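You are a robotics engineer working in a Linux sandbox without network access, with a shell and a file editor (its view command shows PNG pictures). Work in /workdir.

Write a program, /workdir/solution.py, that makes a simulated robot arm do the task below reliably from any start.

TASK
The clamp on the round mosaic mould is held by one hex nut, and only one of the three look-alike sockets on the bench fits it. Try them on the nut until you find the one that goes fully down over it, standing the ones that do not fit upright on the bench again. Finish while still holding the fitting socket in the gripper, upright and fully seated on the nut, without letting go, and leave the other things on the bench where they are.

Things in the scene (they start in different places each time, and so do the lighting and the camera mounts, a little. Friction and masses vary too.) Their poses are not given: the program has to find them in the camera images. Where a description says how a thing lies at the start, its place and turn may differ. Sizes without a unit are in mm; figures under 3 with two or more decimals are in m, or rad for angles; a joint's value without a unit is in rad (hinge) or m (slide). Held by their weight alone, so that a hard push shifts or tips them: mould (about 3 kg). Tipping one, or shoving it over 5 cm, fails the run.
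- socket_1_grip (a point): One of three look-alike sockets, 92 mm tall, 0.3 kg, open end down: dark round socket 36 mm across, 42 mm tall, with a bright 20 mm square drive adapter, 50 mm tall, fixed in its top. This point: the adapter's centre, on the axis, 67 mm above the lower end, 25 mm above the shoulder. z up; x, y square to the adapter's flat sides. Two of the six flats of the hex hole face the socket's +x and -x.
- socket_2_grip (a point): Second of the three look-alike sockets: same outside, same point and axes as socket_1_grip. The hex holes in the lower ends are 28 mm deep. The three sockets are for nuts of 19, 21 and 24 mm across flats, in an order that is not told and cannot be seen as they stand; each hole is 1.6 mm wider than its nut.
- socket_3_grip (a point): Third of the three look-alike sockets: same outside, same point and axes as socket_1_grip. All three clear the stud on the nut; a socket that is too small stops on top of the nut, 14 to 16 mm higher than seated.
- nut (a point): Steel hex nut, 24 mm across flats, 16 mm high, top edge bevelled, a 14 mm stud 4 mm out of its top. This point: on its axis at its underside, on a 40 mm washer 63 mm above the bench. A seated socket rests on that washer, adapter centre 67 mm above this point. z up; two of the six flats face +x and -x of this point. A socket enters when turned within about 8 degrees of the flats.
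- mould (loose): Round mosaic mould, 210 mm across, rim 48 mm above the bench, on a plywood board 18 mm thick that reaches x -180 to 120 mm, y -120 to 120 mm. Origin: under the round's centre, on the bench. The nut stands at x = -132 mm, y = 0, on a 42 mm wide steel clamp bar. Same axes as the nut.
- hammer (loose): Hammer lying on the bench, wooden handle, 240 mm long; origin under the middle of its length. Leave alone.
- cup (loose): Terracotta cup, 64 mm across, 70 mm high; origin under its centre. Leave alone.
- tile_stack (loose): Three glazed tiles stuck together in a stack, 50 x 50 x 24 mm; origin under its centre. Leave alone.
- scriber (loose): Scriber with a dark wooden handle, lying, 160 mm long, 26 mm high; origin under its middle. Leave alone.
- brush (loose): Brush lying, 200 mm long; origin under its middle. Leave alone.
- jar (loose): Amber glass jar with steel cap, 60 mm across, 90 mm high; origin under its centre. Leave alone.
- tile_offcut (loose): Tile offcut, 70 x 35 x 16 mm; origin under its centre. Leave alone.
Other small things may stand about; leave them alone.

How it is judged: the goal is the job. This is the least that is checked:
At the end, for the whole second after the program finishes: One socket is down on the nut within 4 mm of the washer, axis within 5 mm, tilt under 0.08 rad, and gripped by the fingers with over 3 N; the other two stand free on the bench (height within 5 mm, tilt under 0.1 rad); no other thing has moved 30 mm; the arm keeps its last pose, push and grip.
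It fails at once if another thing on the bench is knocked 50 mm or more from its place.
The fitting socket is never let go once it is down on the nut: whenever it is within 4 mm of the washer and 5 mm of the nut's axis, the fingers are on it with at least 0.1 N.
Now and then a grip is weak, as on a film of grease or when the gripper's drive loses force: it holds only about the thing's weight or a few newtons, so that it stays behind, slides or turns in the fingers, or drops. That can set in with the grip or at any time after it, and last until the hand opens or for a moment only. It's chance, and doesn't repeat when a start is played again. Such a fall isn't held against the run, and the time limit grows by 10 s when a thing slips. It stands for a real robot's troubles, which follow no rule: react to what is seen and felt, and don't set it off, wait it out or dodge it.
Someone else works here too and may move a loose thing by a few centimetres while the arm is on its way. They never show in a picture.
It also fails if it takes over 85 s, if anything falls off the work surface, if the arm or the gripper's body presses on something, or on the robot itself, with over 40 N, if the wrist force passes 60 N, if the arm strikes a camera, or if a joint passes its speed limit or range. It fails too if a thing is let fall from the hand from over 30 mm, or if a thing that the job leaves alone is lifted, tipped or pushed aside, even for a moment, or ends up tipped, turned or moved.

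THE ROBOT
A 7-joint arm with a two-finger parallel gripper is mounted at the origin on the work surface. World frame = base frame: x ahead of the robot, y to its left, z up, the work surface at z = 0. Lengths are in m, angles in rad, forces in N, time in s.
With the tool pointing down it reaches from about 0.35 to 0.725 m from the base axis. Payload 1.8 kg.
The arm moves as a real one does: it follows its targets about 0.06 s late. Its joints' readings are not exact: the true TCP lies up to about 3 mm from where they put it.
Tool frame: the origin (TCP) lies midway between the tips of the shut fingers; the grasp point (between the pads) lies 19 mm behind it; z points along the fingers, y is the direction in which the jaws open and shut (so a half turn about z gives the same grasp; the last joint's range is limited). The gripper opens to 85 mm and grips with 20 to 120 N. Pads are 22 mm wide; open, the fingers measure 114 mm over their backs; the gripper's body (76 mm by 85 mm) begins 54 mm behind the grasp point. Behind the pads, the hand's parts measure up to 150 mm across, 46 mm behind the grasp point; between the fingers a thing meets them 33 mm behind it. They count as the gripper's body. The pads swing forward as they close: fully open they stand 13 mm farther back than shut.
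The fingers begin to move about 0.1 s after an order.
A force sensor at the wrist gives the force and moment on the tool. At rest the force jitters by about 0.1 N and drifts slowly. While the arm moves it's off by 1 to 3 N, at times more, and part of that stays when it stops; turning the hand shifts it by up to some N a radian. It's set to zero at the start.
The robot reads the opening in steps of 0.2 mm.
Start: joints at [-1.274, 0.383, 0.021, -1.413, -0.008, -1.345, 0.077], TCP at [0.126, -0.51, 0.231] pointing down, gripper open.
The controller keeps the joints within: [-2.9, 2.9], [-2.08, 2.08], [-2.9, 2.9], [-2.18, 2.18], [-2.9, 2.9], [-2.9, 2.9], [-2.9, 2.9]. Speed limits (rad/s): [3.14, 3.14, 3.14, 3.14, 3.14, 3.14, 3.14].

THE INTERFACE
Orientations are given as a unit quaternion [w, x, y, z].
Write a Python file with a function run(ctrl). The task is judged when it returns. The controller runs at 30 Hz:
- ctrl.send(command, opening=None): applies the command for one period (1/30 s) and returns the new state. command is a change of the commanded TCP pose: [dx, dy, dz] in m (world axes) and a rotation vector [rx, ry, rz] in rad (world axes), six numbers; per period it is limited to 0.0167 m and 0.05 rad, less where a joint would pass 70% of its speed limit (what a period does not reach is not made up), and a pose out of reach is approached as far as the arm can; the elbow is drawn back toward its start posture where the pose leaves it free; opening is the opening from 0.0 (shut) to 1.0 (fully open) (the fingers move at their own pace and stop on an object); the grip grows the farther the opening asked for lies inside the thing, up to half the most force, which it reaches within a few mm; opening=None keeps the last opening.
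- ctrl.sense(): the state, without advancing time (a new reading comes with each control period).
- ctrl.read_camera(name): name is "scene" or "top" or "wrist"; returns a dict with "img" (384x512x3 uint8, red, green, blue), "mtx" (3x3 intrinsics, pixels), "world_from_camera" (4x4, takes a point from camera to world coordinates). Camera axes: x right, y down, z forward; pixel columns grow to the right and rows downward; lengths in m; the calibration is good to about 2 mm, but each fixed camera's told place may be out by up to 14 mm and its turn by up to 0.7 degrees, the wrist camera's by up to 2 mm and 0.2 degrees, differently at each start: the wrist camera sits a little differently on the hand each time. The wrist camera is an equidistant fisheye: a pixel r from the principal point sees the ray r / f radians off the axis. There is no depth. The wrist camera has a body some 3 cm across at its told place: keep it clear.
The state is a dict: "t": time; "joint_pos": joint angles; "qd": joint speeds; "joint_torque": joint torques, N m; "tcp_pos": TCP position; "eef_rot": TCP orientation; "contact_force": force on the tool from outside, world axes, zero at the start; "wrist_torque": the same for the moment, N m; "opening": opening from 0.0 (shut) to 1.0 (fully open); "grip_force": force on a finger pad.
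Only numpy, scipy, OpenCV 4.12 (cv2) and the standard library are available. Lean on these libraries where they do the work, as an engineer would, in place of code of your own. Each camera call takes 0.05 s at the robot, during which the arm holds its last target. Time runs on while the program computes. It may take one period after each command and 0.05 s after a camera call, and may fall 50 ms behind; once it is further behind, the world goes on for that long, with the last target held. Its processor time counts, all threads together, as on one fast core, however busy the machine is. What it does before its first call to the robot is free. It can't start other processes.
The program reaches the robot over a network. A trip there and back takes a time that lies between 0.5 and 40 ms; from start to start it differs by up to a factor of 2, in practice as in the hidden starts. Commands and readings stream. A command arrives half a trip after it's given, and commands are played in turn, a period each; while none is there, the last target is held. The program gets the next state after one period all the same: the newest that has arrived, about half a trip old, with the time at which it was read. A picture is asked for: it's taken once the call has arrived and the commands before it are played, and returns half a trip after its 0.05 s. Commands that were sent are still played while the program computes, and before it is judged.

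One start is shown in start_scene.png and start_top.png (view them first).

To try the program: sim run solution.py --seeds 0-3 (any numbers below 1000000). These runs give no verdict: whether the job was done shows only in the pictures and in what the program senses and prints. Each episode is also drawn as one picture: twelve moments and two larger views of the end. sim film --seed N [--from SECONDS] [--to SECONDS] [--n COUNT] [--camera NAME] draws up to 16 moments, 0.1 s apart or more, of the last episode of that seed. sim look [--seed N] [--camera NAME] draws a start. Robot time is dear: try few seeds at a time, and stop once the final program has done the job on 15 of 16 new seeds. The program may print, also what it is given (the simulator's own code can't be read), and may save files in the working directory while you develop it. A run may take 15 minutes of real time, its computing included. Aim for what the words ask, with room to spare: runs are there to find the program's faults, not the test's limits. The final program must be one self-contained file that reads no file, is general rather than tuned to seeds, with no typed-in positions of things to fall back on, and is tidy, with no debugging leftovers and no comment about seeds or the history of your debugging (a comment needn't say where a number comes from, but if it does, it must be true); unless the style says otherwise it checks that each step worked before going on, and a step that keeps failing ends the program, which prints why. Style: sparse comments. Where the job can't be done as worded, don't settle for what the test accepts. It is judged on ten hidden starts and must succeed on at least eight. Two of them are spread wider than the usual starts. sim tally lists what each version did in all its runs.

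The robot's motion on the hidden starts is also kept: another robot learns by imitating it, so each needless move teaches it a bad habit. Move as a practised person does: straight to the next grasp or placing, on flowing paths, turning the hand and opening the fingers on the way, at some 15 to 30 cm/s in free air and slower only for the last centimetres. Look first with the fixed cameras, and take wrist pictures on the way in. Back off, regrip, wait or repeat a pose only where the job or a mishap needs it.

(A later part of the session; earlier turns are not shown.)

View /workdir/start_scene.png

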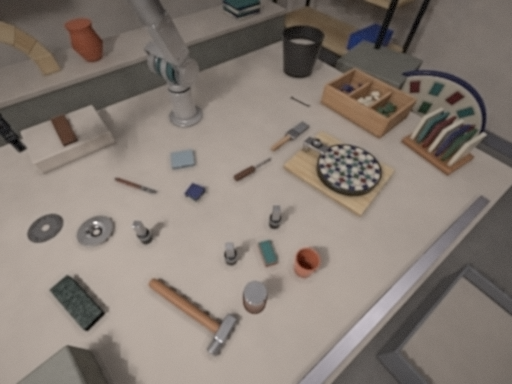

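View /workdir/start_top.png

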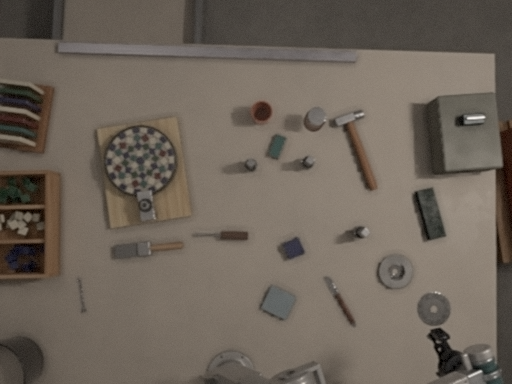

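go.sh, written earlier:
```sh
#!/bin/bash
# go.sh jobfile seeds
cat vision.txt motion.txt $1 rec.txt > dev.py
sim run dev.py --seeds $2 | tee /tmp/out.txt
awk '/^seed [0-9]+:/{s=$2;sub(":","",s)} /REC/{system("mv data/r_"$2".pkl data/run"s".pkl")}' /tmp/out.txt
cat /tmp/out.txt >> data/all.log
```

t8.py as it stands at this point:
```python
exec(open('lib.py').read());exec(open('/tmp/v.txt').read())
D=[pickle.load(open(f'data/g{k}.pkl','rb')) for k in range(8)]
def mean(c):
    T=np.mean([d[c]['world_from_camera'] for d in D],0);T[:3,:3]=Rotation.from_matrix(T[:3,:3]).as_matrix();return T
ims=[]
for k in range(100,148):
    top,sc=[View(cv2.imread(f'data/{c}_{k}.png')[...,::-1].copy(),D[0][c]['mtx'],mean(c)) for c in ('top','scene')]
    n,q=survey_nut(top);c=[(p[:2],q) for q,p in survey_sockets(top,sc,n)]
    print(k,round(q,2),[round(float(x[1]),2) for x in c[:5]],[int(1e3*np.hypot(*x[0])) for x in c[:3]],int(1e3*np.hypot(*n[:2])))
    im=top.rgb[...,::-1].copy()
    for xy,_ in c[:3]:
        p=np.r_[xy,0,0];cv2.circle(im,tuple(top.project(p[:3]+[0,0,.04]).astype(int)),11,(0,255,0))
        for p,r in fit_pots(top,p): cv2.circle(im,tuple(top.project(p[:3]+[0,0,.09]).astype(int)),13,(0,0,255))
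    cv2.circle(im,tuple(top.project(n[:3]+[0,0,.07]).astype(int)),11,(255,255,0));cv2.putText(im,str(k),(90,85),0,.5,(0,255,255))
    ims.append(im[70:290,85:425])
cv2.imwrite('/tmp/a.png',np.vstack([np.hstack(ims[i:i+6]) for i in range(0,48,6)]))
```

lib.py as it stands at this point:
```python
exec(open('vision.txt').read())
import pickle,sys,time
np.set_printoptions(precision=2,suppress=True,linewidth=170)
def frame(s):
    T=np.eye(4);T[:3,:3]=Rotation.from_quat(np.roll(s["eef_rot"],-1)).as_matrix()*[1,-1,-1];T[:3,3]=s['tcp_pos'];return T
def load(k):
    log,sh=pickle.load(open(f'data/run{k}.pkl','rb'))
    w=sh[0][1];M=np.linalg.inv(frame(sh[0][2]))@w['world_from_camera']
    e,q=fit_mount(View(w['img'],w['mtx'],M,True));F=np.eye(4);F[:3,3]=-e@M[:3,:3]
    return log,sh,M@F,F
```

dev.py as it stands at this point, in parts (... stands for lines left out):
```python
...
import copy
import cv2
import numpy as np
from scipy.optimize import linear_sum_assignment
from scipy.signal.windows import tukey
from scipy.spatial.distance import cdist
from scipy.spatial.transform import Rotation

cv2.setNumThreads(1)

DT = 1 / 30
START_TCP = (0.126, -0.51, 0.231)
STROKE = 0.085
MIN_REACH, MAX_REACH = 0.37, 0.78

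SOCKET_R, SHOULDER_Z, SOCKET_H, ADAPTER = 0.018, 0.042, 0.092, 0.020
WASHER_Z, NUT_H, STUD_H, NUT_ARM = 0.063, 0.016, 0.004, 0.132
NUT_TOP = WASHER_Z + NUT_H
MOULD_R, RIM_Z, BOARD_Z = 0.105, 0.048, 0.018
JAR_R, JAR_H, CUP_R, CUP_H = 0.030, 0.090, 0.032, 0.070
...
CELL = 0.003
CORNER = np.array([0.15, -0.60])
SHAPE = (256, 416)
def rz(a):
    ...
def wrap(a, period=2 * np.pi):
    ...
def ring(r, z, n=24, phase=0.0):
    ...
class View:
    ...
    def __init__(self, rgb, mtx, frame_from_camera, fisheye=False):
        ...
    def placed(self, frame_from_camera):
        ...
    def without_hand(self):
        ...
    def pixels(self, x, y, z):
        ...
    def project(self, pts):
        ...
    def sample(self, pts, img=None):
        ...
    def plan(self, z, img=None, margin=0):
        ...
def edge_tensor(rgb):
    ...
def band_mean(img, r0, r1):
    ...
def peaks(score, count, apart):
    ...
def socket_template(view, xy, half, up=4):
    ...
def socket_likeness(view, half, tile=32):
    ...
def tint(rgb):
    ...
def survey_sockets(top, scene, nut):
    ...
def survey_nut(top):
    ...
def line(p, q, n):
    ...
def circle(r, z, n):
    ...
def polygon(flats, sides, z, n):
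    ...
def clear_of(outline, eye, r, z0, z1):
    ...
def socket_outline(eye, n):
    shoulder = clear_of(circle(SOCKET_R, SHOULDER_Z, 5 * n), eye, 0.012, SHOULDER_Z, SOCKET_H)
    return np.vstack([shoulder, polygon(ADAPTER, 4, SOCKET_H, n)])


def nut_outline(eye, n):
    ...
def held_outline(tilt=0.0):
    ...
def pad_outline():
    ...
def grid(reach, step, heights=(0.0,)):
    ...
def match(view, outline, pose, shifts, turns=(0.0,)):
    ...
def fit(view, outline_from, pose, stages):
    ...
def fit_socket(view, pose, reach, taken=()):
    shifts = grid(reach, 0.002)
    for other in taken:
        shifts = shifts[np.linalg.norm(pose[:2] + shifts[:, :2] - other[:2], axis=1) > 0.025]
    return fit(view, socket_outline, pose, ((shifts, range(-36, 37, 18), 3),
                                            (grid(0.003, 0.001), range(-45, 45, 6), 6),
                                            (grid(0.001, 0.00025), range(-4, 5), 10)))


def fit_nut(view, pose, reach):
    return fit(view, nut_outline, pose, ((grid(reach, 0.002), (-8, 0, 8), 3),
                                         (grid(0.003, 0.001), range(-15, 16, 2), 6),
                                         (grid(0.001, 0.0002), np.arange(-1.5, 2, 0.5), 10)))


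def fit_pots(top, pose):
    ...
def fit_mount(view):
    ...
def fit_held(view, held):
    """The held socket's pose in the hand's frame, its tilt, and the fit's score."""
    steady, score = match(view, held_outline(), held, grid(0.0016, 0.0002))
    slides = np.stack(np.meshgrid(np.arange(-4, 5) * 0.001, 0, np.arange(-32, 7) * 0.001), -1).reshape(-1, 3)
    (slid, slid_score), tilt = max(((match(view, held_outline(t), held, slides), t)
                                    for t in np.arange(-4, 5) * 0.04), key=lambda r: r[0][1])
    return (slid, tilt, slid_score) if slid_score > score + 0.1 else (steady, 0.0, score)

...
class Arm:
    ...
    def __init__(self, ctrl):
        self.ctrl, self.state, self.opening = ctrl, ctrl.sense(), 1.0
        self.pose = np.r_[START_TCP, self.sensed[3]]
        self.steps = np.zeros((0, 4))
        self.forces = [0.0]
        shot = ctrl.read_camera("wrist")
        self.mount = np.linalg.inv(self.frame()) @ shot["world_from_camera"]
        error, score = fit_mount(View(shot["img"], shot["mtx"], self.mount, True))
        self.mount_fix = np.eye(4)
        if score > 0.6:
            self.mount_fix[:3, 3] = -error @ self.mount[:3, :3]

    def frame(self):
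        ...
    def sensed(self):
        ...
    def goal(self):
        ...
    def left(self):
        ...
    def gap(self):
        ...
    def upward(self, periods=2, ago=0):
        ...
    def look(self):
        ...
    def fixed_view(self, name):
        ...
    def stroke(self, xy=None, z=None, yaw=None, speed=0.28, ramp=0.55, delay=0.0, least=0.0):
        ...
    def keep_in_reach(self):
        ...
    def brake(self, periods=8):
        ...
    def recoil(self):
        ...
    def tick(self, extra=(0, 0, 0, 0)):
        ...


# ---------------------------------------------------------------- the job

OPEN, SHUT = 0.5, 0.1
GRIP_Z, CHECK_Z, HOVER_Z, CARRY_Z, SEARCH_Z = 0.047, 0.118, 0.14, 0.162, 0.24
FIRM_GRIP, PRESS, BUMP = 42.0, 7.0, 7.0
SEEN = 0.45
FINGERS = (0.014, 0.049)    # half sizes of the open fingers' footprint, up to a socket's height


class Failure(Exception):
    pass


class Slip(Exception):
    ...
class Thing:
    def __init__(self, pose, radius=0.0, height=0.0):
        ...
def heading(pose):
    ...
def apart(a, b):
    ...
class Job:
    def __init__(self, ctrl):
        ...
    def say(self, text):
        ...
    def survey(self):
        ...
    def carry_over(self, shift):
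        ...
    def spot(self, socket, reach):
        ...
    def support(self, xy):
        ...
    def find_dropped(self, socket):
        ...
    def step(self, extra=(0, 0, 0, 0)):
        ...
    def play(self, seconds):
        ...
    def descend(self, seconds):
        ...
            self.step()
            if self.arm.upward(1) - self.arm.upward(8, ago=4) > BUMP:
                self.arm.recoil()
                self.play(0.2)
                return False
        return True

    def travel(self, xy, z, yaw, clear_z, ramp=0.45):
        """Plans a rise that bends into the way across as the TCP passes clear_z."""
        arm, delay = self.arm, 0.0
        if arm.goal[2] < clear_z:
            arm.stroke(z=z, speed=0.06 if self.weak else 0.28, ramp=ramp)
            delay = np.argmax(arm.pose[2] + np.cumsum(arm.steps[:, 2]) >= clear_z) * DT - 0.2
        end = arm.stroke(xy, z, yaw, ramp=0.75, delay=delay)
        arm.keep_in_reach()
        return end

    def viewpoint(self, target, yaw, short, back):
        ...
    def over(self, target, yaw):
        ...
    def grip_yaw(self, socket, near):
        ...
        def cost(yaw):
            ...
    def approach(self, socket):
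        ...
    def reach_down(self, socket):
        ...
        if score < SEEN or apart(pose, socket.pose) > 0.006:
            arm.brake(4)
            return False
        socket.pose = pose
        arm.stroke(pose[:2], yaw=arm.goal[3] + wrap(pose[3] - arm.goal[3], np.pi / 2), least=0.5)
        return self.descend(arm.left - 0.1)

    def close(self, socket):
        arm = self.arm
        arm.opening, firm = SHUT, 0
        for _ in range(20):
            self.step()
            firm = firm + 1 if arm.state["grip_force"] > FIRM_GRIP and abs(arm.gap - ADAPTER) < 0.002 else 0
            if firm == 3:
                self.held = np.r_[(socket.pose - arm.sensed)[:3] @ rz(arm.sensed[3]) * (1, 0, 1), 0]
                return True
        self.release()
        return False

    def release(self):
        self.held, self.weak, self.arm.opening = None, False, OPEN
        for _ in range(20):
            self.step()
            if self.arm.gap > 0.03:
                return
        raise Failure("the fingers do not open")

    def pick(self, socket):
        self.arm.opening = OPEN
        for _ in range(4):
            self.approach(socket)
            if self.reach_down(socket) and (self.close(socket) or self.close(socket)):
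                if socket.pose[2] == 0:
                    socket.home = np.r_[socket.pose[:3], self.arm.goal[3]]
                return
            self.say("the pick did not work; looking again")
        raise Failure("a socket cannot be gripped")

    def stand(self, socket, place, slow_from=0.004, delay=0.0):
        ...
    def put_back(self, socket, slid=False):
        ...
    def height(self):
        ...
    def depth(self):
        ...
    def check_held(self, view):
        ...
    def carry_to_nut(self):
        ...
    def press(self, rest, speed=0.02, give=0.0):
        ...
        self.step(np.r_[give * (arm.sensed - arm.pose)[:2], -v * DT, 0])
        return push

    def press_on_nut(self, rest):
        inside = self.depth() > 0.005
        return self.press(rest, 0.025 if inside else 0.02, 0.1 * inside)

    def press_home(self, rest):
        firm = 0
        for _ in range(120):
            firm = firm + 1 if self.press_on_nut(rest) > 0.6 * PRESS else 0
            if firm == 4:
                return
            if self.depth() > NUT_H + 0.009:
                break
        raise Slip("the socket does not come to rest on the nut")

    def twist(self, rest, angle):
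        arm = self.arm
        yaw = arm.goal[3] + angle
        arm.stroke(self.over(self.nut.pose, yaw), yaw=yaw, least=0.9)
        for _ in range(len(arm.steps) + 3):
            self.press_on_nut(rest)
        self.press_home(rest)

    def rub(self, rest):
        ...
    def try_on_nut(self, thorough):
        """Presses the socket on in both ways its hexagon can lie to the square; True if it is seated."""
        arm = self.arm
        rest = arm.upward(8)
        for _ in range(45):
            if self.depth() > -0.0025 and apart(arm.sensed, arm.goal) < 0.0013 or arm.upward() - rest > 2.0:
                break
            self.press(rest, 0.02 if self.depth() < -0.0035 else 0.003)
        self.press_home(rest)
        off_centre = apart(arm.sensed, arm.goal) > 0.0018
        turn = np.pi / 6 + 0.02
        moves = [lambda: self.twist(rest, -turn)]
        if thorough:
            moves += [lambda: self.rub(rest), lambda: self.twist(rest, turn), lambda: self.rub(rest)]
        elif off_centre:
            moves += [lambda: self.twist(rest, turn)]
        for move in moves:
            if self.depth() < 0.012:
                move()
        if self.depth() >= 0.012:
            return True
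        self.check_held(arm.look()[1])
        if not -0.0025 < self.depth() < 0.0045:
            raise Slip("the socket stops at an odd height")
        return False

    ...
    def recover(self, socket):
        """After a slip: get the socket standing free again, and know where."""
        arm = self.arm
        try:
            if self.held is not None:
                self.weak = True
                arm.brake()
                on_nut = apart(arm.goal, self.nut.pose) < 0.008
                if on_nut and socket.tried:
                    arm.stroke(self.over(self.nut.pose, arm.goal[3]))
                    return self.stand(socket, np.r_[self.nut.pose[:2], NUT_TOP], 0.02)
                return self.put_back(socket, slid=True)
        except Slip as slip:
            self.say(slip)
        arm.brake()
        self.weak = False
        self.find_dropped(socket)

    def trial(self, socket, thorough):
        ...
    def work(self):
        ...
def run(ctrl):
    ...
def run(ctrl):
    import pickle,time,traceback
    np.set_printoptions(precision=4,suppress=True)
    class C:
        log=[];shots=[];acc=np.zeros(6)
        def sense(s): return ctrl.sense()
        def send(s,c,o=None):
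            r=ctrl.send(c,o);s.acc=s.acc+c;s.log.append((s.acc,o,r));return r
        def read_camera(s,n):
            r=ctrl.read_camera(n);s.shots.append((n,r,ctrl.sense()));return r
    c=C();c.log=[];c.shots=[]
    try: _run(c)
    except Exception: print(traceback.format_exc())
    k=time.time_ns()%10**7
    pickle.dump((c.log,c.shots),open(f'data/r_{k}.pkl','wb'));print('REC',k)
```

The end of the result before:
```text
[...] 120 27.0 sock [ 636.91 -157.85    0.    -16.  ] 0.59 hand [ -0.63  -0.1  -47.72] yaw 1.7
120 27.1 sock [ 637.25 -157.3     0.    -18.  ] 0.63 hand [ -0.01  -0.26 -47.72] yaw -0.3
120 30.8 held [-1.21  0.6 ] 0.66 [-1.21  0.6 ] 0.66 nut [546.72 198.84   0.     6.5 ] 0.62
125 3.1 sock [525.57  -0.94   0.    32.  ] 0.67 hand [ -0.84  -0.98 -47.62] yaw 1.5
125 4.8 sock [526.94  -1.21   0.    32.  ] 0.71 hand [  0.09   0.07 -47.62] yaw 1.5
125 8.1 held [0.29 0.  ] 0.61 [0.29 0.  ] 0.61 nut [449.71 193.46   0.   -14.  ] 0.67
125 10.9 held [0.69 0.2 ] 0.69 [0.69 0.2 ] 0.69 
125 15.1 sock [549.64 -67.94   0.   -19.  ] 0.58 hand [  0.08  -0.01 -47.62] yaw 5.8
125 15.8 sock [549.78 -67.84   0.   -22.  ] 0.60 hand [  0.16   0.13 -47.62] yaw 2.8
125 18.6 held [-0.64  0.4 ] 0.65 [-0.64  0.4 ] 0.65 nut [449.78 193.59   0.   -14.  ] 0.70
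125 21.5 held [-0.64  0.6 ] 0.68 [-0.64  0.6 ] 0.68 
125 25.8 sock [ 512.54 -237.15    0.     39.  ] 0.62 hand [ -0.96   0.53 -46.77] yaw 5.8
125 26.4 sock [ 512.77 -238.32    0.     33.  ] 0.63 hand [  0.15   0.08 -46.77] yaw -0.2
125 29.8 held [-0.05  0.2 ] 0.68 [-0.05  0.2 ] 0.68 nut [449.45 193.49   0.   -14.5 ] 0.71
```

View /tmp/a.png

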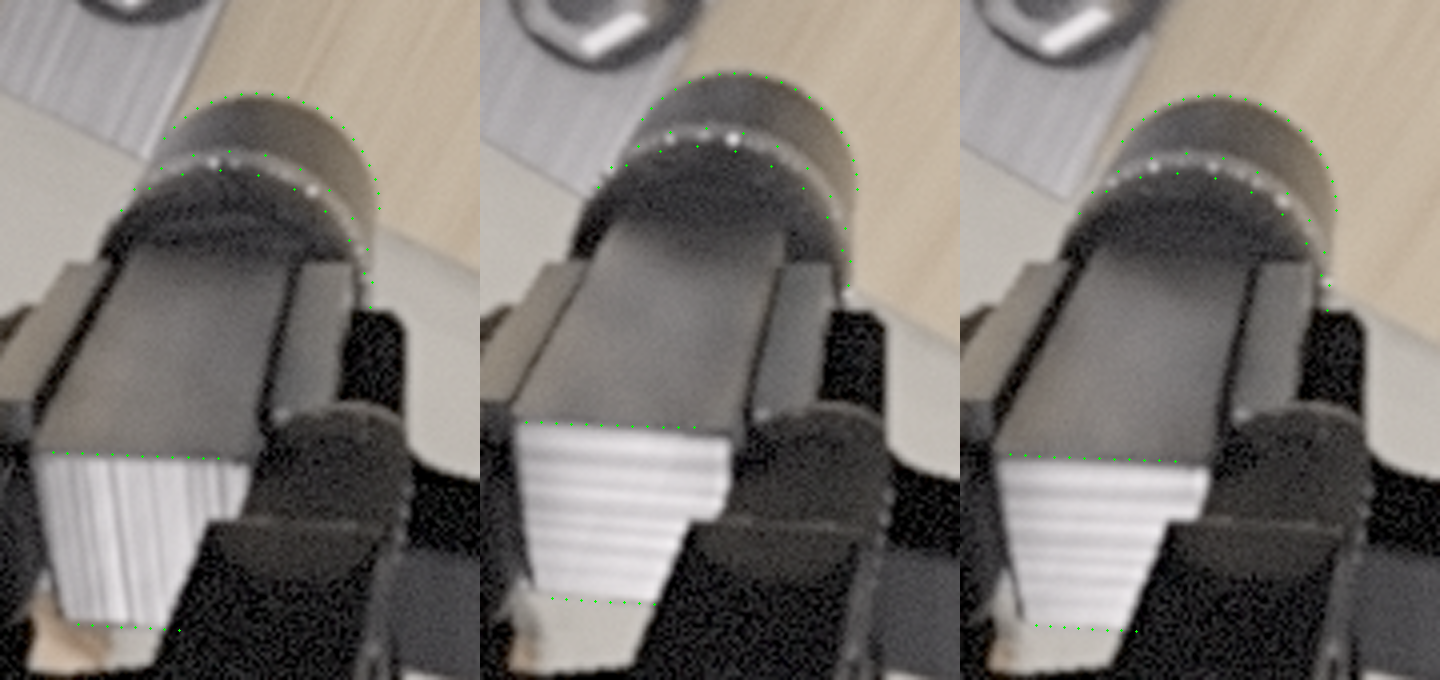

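```bash
cd /workdir; cat > t10.py <<'E'
exec(open('lib.py').read())
P=[]
for k in [6,7,8,9,10,11,12,13,109,120,125,135,136,140]:
    log,sh,M,F=load(k);prev=None
    for n,w,s in sh[3:]:
        if s['opening']>.4:
            v=View(w['img'],w['mtx'],w['world_from_camera']@F,True).without_hand()
            p,q=fit_socket(v,np.r_[s['tcp_pos'][:2],0,0] if prev is None else prev[1],.06 if prev is None else .01)
            if prev is None: prev=(v,p)
            else:
                g=next((x for c,o,x in log if x['t']>s['t'] and x['grip_force']>50),None);g2=next(x for c,o,x in log if x['t']>g['t']+.08);T=frame(g)
                P.append((prev,(v,p),g2['opening']*85,np.arctan2(T[1,0],T[0,0])));prev=None
def model(eye,n,size,stem,inner):
    parts=[clear_of(circle(SOCKET_R,SHOULDER_Z,5*n),eye,.012,SHOULDER_Z,SOCKET_H),polygon(size,4,SOCKET_H,n)]
    if stem:
        c=ring(stem,0,4,np.pi/4)[:,:2];side=c@np.array([-eye[1],eye[0]])
        for i in (side.argmin(),side.argmax()): parts.append(line((*c[i],.048),(*c[i],.088),n))
    for s in inner: parts.append(polygon(s,4,SOCKET_H,n//2))
    return np.vstack(parts)
for size,stem,inner in [(.02,0,()),(.0195,0,()),(.019,0,()),(.0185,0,()),(.018,0,()),(.019,.0137,()),(.0185,.0137,()),(.019,0,(.016,.014,.012,.010))]:
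    out=[]
    for a,b,gap,hy in P:
        r=[]
        for v,p in (a,b):
            f=lambda e,n:model(e,n,size,stem,inner)
            p,q=fit(v,f,p,((grid(.002,.0005),range(-9,10,3),6),(grid(.0005,.00025),np.arange(-4,4.1,.5),12)));r.append((p,q))
        out.append((np.degrees(wrap(r[0][0][3]-r[1][0][3],np.pi/2)),r[0][1],r[1][1],gap,np.degrees(wrap(r[1][0][3]-hy,np.pi/2))))
    out=np.array(out);print(size,stem,inner,'rms %.2f max %.1f q %.2f %.2f min %.2f'%(np.sqrt((out[:,0]**2).mean()),abs(out[:,0]).max(),out[:,1].mean(),out[:,2].mean(),out[:,1:3].min()),out[out[:,3]>19.4][:,3:].tolist(), 'hand rms %.1f'%out[:,4].std())
E
python t10.py; cat > t11.py <<'E'
exec(open('lib.py').read())
O=[]
for k in map(int,sys.argv[1:]):
    log,sh,M,F=load(k)
    n,w,s=[x for x in sh[3:] if x[2]['opening']<.4 and x[2]['tcp_pos'][2]>.15][-1]
    v=View(w['img'],w['mtx'],w['world_from_camera']@F,True)
    p=fit_nut(v,np.r_[s['tcp_pos'][:2]+[0,.03],0,survey_nut(View(sh[1][1]['img'],sh[1][1]['mtx'],sh[1][1]['world_from_camera']))[0][3]],.06)[0]
    g=[x for c,o,x in log if x['t']<s['t'] and o>.3][-1];g=next(x for c,o,x in log if x['t']>g['t'] and x['grip_force']>50)
    h=match(v.placed(M),held_outline(),np.r_[0,0,-g['tcp_pos'][2],0],grid(.004,.0002))[0]
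    ins=[x for c,o,x in log if x['t']>s['t'] and .003<NUT_TOP-x['tcp_pos'][2]-h[2]<.015]
    e=np.array([((frame(x)@np.r_[h[:3],1])[:3]-p[:3])@frame(x)[:3,:3] for x in ins])[:,:2]*1e3
    T=frame(s);T2=frame(ins[-1]);print(k,'held',h[:2]*1e3,'inside mean',e.mean(0),'min',e.min(0),'max',e.max(0),'turn %.0f'%np.degrees(np.arctan2(T2[1,0],T2[0,0])-np.arctan2(T[1,0],T[0,0])),'mount',F[:3,3]*1e3)
    O.append(np.r_[e.mean(0),h[1]*1e3])
print(np.mean(O,0),np.std(O,0),np.corrcoef(np.array(O).T))
E
python t11.py 2 3 4 5 6 7 9 10 11 12 13 109 120 125 135 136 140
```

```text
0.02 0 () rms 9.20 max 39.0 q 0.59 0.59 min 0.22 [[19.68735362997658, 0.25228388860039336], [19.473360655737704, 5.425923743246576], [20.115339578454332, 2.31261817707759], [19.473360655737704, 1.292513301991615], [19.473360655737704, 2.0257846153685195]] hand rms 5.7
0.0195 0 () rms 8.95 max 39.0 q 0.61 0.60 min 0.22 [[19.68735362997658, 1.7522838886004017], [19.473360655737704, 3.4259237432465737], [20.115339578454332, 2.8126181770775847], [19.473360655737704, 0.292513301991601], [19.473360655737704, 2.525784615368514]] hand rms 6.2
0.019 0 () rms 9.00 max 39.0 q 0.61 0.61 min 0.22 [[19.68735362997658, 6.252283888600377], [19.473360655737704, 5.925923743246571], [20.115339578454332, 6.3126181770775895], [19.473360655737704, 0.7925133019916208], [19.473360655737704, 6.025784615368512]] hand rms 6.4
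0.0185 0 () rms 9.26 max 41.0 q 0.62 0.61 min 0.22 [[19.68735362997658, 5.252283888600387], [19.473360655737704, 5.925923743246571], [20.115339578454332, 6.81261817707759], [19.473360655737704, 3.292513301991618], [19.473360655737704, 1.025784615368512]] hand rms 6.4
0.018 0 () rms 9.56 max 42.0 q 0.62 0.61 min 0.22 [[19.68735362997658, 5.752283888600408], [19.473360655737704, 5.925923743246571], [20.115339578454332, 7.812618177077591], [19.473360655737704, 4.792513301991627], [19.473360655737704, 1.025784615368512]] hand rms 6.6
0.019 0.0137 () rms 7.91 max 41.0 q 0.60 0.59 min 0.19 [[19.68735362997658, 5.252283888600387], [19.473360655737704, 6.925923743246585], [20.115339578454332, 7.312618177077584], [19.473360655737704, -1.207486698008382], [19.473360655737704, 2.0257846153685195]] hand rms 5.6
0.0185 0.0137 () rms 7.67 max 41.0 q 0.60 0.59 min 0.19 [[19.68735362997658, 5.752283888600408], [19.473360655737704, 6.425923743246578], [20.115339578454332, 7.31261817707759], [19.473360655737704, 3.292513301991618], [19.473360655737704, 1.0257846153685184]] hand rms 5.4
0.019 0 (0.016, 0.014, 0.012, 0.01) rms 9.71 max 42.0 q 0.38 0.38 min 0.11 [[19.68735362997658, 7.252283888600391], [19.473360655737704, 5.425923743246576], [20.115339578454332, 5.812618177077589], [19.473360655737704, 0.7925133019916208], [19.473360655737704, 4.025784615368516]] hand rms 6.3
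2 held [-1.2  0. ] inside mean [-1.28 -0.23] min [-1.9  -0.45] max [-0.43  0.08] turn -31 mount [-0.5  -3.18 -0.88]
3 held [-0.2  1.8] inside mean [-0.2   2.67] min [-0.32  2.61] max [0.12 2.78] turn 2 mount [-0.3  -1.81  0.54]
4 held [-0.6  0.4] inside mean [-0.05  0.1 ] min [-0.12  0.05] max [-0.01  0.24] turn 1 mount [-0.3  -1.39 -2.46]
5 held [0.4 0.8] inside mean [0.62 0.37] min [ 0.34 -0.1 ] max [1.   0.89] turn 34 mount [-0.8  -0.12 -1.07]
6 held [-0.4  0.2] inside mean [0.12 0.42] min [0.06 0.33] max [0.18 0.5 ] turn 1 mount [-0.8  -2.29  0.4 ]
7 held [-0.8  0.2] inside mean [-0.43  0.22] min [-0.48  0.17] max [-0.39  0.32] turn 1 mount [ 0.3  -1.93 -0.53]
9 held [-0.6  0.4] inside mean [-0.08  0.26] min [-0.44 -0.14] max [0.11 0.62] turn 2 mount [-1.   -2.12 -0.59]
10 held [-0.2  0.8] inside mean [0.09 0.86] min [0.03 0.47] max [0.14 1.37] turn -31 mount [ 0.8  -2.72 -1.79]
11 held [0.  0.2] inside mean [-0.13  0.97] min [-0.23  0.65] max [0.22 1.11] turn 1 mount [-1.   -2.95 -1.34]
12 held [0.  0.6] inside mean [0.09 0.18] min [-0.56 -0.06] max [0.46 0.37] turn -30 mount [ 0.   -1.62  0.59]
13 held [-0.6  0.4] inside mean [0.07 1.21] min [-0.14  0.95] max [0.45 1.36] turn -0 mount [-1.2  -2.16 -0.08]
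109 held [-0.8  0.4] inside mean [-0.44  0.49] min [-0.5   0.33] max [-0.31  0.69] turn 0 mount [-2.2  -1.25 -0.35]
120 held [-1.2  0.6] inside mean [-0.75 -0.78] min [-0.82 -1.13] max [-0.65 -0.66] turn -1 mount [ 0.7  -1.18 -1.36]
125 held [0.  0.2] inside mean [-0.14 -0.11] min [-0.62 -0.73] max [0.1  0.65] turn 1 mount [-1.   -1.58  0.08]
135 held [-1.4  1.2] inside mean [-0.15  0.3 ] min [-0.26  0.2 ] max [-0.06  0.47] turn 2 mount [ 0.3  -1.58 -2.52]
136 held [0.  0.4] inside mean [-0.5   0.25] min [-0.57  0.14] max [-0.41  0.32] turn 1 mount [ 1.3  -1.04 -1.85]
140 held [-1.2  0.4] inside mean [-0.31 -0.  ] min [-0.89 -0.32] max [0.12 0.88] turn -31 mount [ 0.3  -1.93 -0.53]
[-0.2   0.42  0.53] [0.4  0.72 0.42] [[1.   0.34 0.29]
 [0.34 1.   0.62]
 [0.29 0.62 1.  ]]
```

```bash
cd /workdir; sed -i '/^def model/,$d' t10.py; cp t10.py t10a.py; cat >> t10.py <<'E'
P=[x for x in P if apart(x)] if 0 else P
g=np.arange(-90,90)*.00018
ims=[]
for a,b,gap,hy in P[:32]:
    v,p=b
    pts=np.stack(np.meshgrid(g,g,[SOCKET_H],indexing='ij'),-1)[:,:,0]@rz(p[3]).T+p[:3]
    im=v.sample(pts,v.rgb)[...,::-1].astype(np.float32);im=np.clip((im-im.mean())*2+128,0,255).astype(np.uint8)
    for x in (34,145):
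        for y in range(34,146,10): im[x,y]=im[y,x]=(0,255,0)
    cv2.putText(im,'%.1f'%gap,(0,12),0,.45,(0,255,255));ims.append(im)
cv2.imwrite('/tmp/a.png',np.vstack([np.hstack(ims[i:i+8]) for i in range(0,32,8)]))
E
python t10.py
```

View /tmp/a.png

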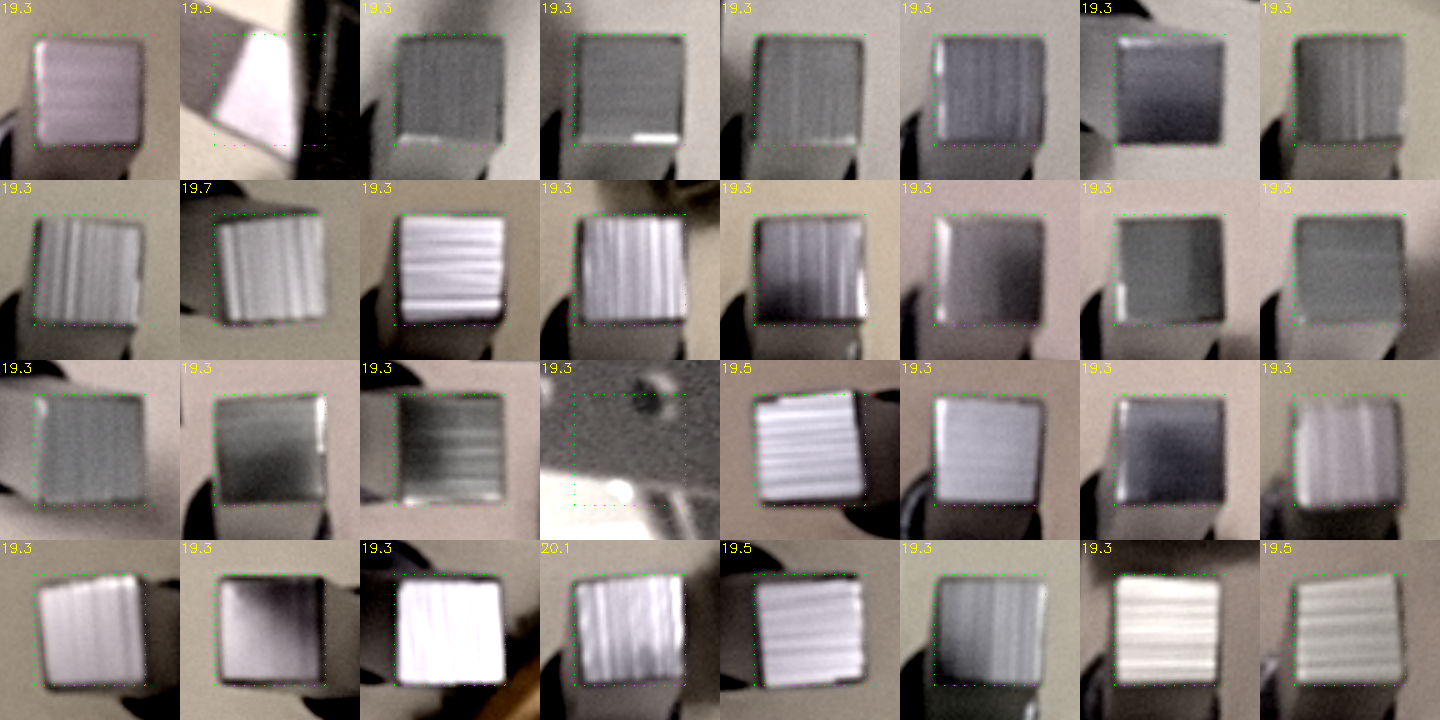

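```bash
cd /workdir; python - <<'E'
s=open('vision.txt').read()
a=s.index("    return fit(view, socket_outline, pose, ((shifts");b=s.index("def fit_nut")
s=s[:a]+'''    pose, score = fit(view, socket_outline, pose, ((shifts, range(-36, 37, 18), 3),
                                                   (grid(0.003, 0.001), range(-45, 45, 6), 6),
                                                   (grid(0.001, 0.00025), (-3, 0, 3), 10)))
    return square_up(view, pose), score


def square_up(view, pose):
    """Refines a socket's yaw from the prevailing edge direction on and around the adapter's top."""
    face = grid(0.0116, 0.0004, (SOCKET_H,))
    side = round(np.sqrt(len(face)))
    for _ in range(3):
        plan = view.sample((face @ rz(pose[3]).T + pose[:3]).reshape(side, side, 3))
        plan = cv2.GaussianBlur(plan, (0, 0), 1.2)
        slope = (cv2.Scharr(plan, -1, 1, 0) + 1j * cv2.Scharr(plan, -1, 0, 1))[2:-2, 2:-2]
        angle = wrap(np.angle(slope), np.pi / 2)
        weight = np.abs(slope) * np.exp(-0.5 * (angle / 0.15) ** 2) + 1e-9
        pose = pose + (0, 0, 0, np.average(angle, weights=weight))
    return pose


'''+s[b:]
s=s.replace("polygon(ADAPTER, 4, SOCKET_H, n)","polygon(ADAPTER - 0.0006, 4, SOCKET_H, n)")
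open('vision.txt','w').write(s)
E
cat >> t10.py <<'E'
o=np.array([(np.degrees(wrap(a[1][3]-b[1][3],np.pi/2)),np.degrees(wrap(b[1][3]-hy,np.pi/2)),gap) for a,b,gap,hy in P]);print(o.T)
E
python t10.py
```

View /tmp/a.png

```text
[[-1.12 -7.41  2.26 -0.53  0.34 -0.31 -0.22  1.03 -0.63  0.31  1.41  0.21  0.34 -0.24  0.86 -0.06 -0.17 -0.    0.8  27.   -0.3  -2.13 -0.31  0.91  0.14  0.51 -0.39
  -1.51  1.29  2.64  0.89 -0.58  1.3   0.77 -0.64]
 [ 2.63 -7.9  -1.78 -0.01 -3.42  0.51  0.95  0.97  4.28  6.28  0.65  2.59  1.55 -0.55  2.91  1.77 -0.88  2.73  0.98  3.77  5.05  0.73 -0.2  -0.73 -3.96  0.68  0.98
   4.98  3.8  -4.34  1.25  2.47 -3.09 23.9   0.35]
 [19.26 19.26 19.26 19.26 19.26 19.26 19.26 19.26 19.26 19.69 19.26 19.26 19.26 19.26 19.26 19.26 19.26 19.26 19.26 19.26 19.47 19.26 19.26 19.26 19.26 19.26 19.26
  20.12 19.47 19.26 19.26 19.47 19.26 19.26 19.26]]
```

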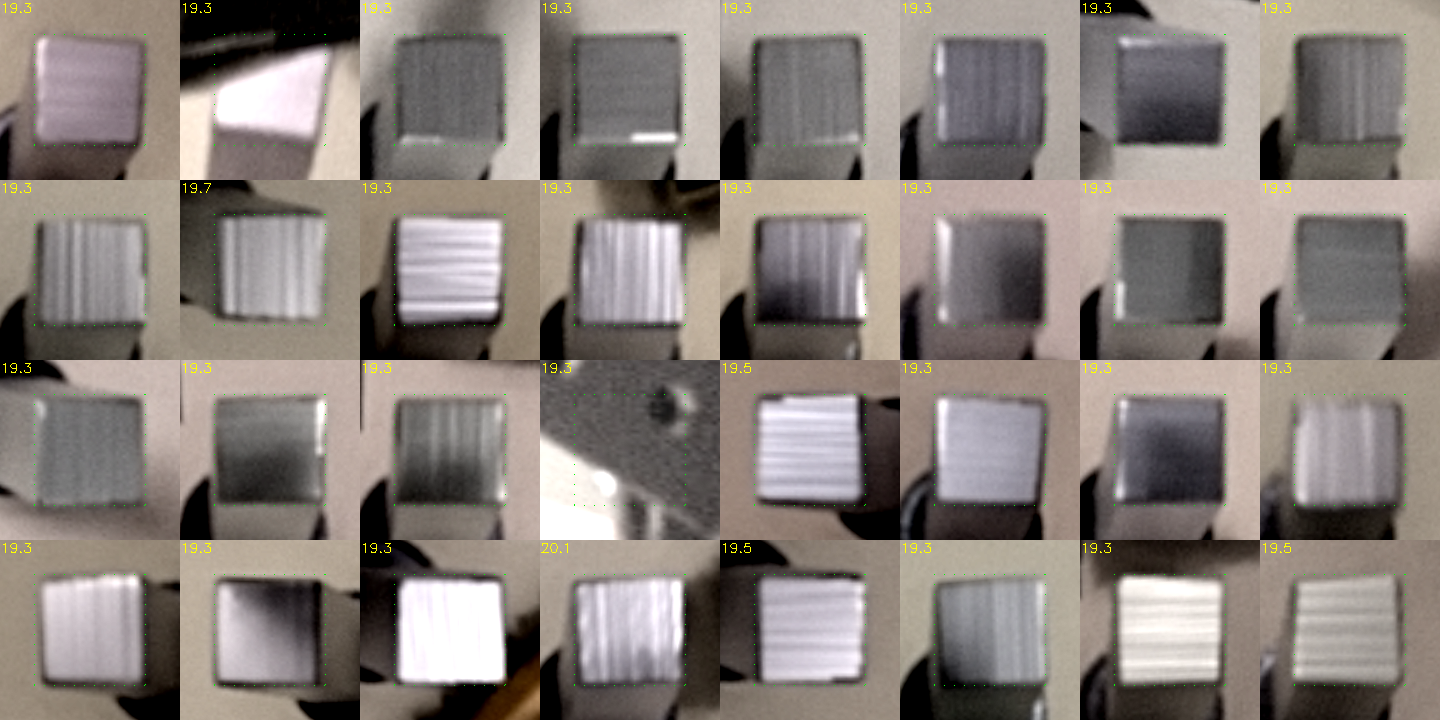

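```bash
cd /workdir; python - <<'E'
s=open('vision.txt').read()
s=s.replace("START_TCP = (0.126, -0.51, 0.231)","START_POSE = (0.126, -0.51, 0.231, -1.329)")
s=s.replace("match(view, held_outline(), held, grid(0.0016, 0.0002))","match(view, held_outline(), held, grid(0.0016, 0.0002))\n    steady[1] = 0.0    # the pads centre it")
open('vision.txt','w').write(s)
s=open('motion.txt').read()
s=s.replace("np.r_[START_TCP, self.sensed[3]]","np.array(START_POSE)")
open('motion.txt','w').write(s)
s=open('job.txt').read()
def rep(a,b):
    global s
    assert a in s,a
    s=s.replace(a,b)
rep("""        end = arm.stroke(xy, z, yaw, ramp=0.75, delay=delay)
        arm.keep_in_reach()
        return end""","""        arm.stroke(xy, z, yaw, ramp=0.75, delay=delay)
        arm.keep_in_reach()
        return arm.left""")
rep("def travel(self, xy, z, yaw, clear_z, ramp=0.45):","def travel(self, xy, z, yaw, clear_z):");rep("ramp=ramp)","ramp=0.45)")
rep("def close(self, socket):\n","def close(self, socket, askew):\n        \"\"\"True once the grip is firm and the gap shows that the adapter is no more than askew too wide.\"\"\"\n")
rep("and abs(arm.gap - ADAPTER) < 0.002 else 0","and -0.002 < arm.gap - ADAPTER < askew else 0")
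rep("range(20):\n            self.step()\n            firm","range(16):\n            self.step()\n            firm")
rep("(self.close(socket) or self.close(socket))","(self.close(socket, -0.0002) or self.close(socket, 0.0006))")
rep("""    def press_home(self, rest):
        firm = 0
        for _ in range(120):
            firm = firm + 1 if self.press_on_nut(rest) > 0.6 * PRESS else 0
            if firm == 4:
                return
""","""    def press_home(self, rest):
        \"\"\"Presses until the socket rests firmly, giving the hand a moment to come to its place.\"\"\"
        arm, firm = self.arm, 0
        for _ in range(150):
            firm = firm + 1 if self.press_on_nut(rest) > 0.6 * PRESS else 0
            if firm >= (4 if apart(arm.sensed, arm.goal) < 0.0008 else 14):
                return
""")
rep("yaw=yaw, least=0.9)","yaw=yaw, ramp=0.25, least=1.0)")
a=s.index("        off_centre =");b=s.index("        if self.depth() >= 0.012:")
s=s[:a]+'''        off_centre = apart(arm.sensed, arm.goal) > 0.0015
        turn = np.pi / 6 + 0.01
        if self.depth() < SEATED:
            self.twist(rest, -turn)
        if self.depth() < SEATED and thorough:
            self.rub(rest)
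        if self.depth() < SEATED and (thorough or off_centre or self.depth() > BEVEL):
            self.twist(rest, turn)
        if self.depth() < SEATED and thorough:
            self.rub(rest)
'''+s[b:]
rep("self.depth() >= 0.012","self.depth() >= SEATED");rep("< self.depth() < 0.0045","< self.depth() < BEVEL")
rep("SEEN = 0.45\n","BEVEL, SEATED = 0.0035, 0.0125    # depths below the nut's top\nSEEN = 0.45\n")
rep("""                arm.brake()
                on_nut""","""                arm.brake()
                self.play(arm.left)
                on_nut""")
open('job.txt','w').write(s)
E
cat > rec.txt <<'E'

_run=run
def run(ctrl):
    import pickle,time,traceback,json
    cfg=json.load(open('inject.json'))
    class C:
        acc=np.zeros(6);t0=None;grips=0;was=False;n=0;done=False;mode=None
        def sense(s): return ctrl.sense()
        def send(s,c,o=None):
            closed=o<.2
            if closed and not s.was: s.grips+=1;s.n=0
            s.was=closed;s.n+=1
            if cfg and not s.done and s.t0 is None and closed and s.grips==cfg['grip'] and s.n>=cfg['at']*30: s.t0=0
            if s.t0 is not None and not s.done:
                s.t0+=1
                if not closed or s.t0>cfg['weak']*30+cfg['open']*30: s.done=True
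                elif s.t0>cfg['weak']*30: o=.27
            r=ctrl.send(c,o)
            if s.t0 is not None and not s.done and cfg['weak']: r=dict(r);r['grip_force']=min(r['grip_force'],23.)
            s.acc=s.acc+c;s.log.append((s.acc,o,r));return r
        def read_camera(s,n):
            r=ctrl.read_camera(n);s.shots.append((n,r,ctrl.sense()));return r
    c=C();c.log=[];c.shots=[]
    try: _run(c)
    except Exception: print(traceback.format_exc())
    if cfg:
        for n in ('top','scene'): c.read_camera(n)
    k=time.time_ns()%10**7
    pickle.dump((c.log,c.shots),open(f'data/r_{k}.pkl','wb'));print('REC',k)
E
echo '{"grip":1,"at":1.7,"weak":0.15,"open":0.4}' > inject.json; ./go.sh job.txt 1,3,9,13 | grep -v "run$"
python - <<'E'
import pickle,cv2,numpy as np
rows=[]
for k in (1,3,9,13):
    log,sh=pickle.load(open(f'/workdir/data/run{k}.pkl','rb'))
    rows.append(np.hstack([x[1]['img'][...,::-1] for x in sh[-3:]]))
cv2.imwrite('/tmp/a.png',np.vstack(rows))
E
```

View /tmp/a.png

```text
seed 1: ran (9.07 s, 0.23 s of it while the program computed)
  peaks (forces smoothed over 0.04 s; joint_speed as a share of its limit): {'wrist_N': 4.89, 'joint_speed': 0.19}
  printed:
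      6.2 s  the grip has gone weak
      6.9 s  the socket has left the fingers
    Stopped: a socket dropped and does not stand any more
    REC 1032280
seed 3: ran (8.94 s, 0.23 s of it while the program computed)
  peaks (forces smoothed over 0.04 s; joint_speed as a share of its limit): {'wrist_N': 4.36, 'joint_speed': 0.2}
  printed:
      6.0 s  the grip has gone weak
      6.7 s  the socket has left the fingers
    Stopped: a socket dropped and does not stand any more
    REC 6939884
seed 9: ran (8.87 s, 0.22 s of it while the program computed)
  peaks (forces smoothed over 0.04 s; joint_speed as a share of its limit): {'wrist_N': 5.11, 'joint_speed': 0.2}; upsets: ['socket_1 was moved 22 mm at 2.6 s']
  printed:
      6.0 s  the grip has gone weak
      6.7 s  the socket has left the fingers
    Stopped: a socket dropped and does not stand any more
    REC 4726876
seed 13: ran (46.78 s, 0.21 s of it while the program computed)
  peaks (forces smoothed over 0.04 s; joint_speed as a share of its limit): {'wrist_N': 19.51, 'joint_speed': 0.35}; upsets: ['socket_1 was moved 32 mm at 1.7 s']
  printed:
      5.0 s  the grip has gone weak
      6.6 s  the socket has left the fingers
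     15.4 s  this socket does not go down over the nut
     20.1 s  the socket is not where it was expected; looking from higher up
     28.9 s  this socket does not go down over the nut
     45.4 s  seated 16.1 mm down over the nut, gripped with 61 N
    REC 638045
seed 1 drawn, picture: /workdir/pics/film_33_1.png
seed 3 drawn, picture: /workdir/pics/film_33_3.png
seed 9 drawn, picture: /workdir/pics/film_33_9.png
seed 13 drawn, picture: /workdir/pics/film_33_13.png
```

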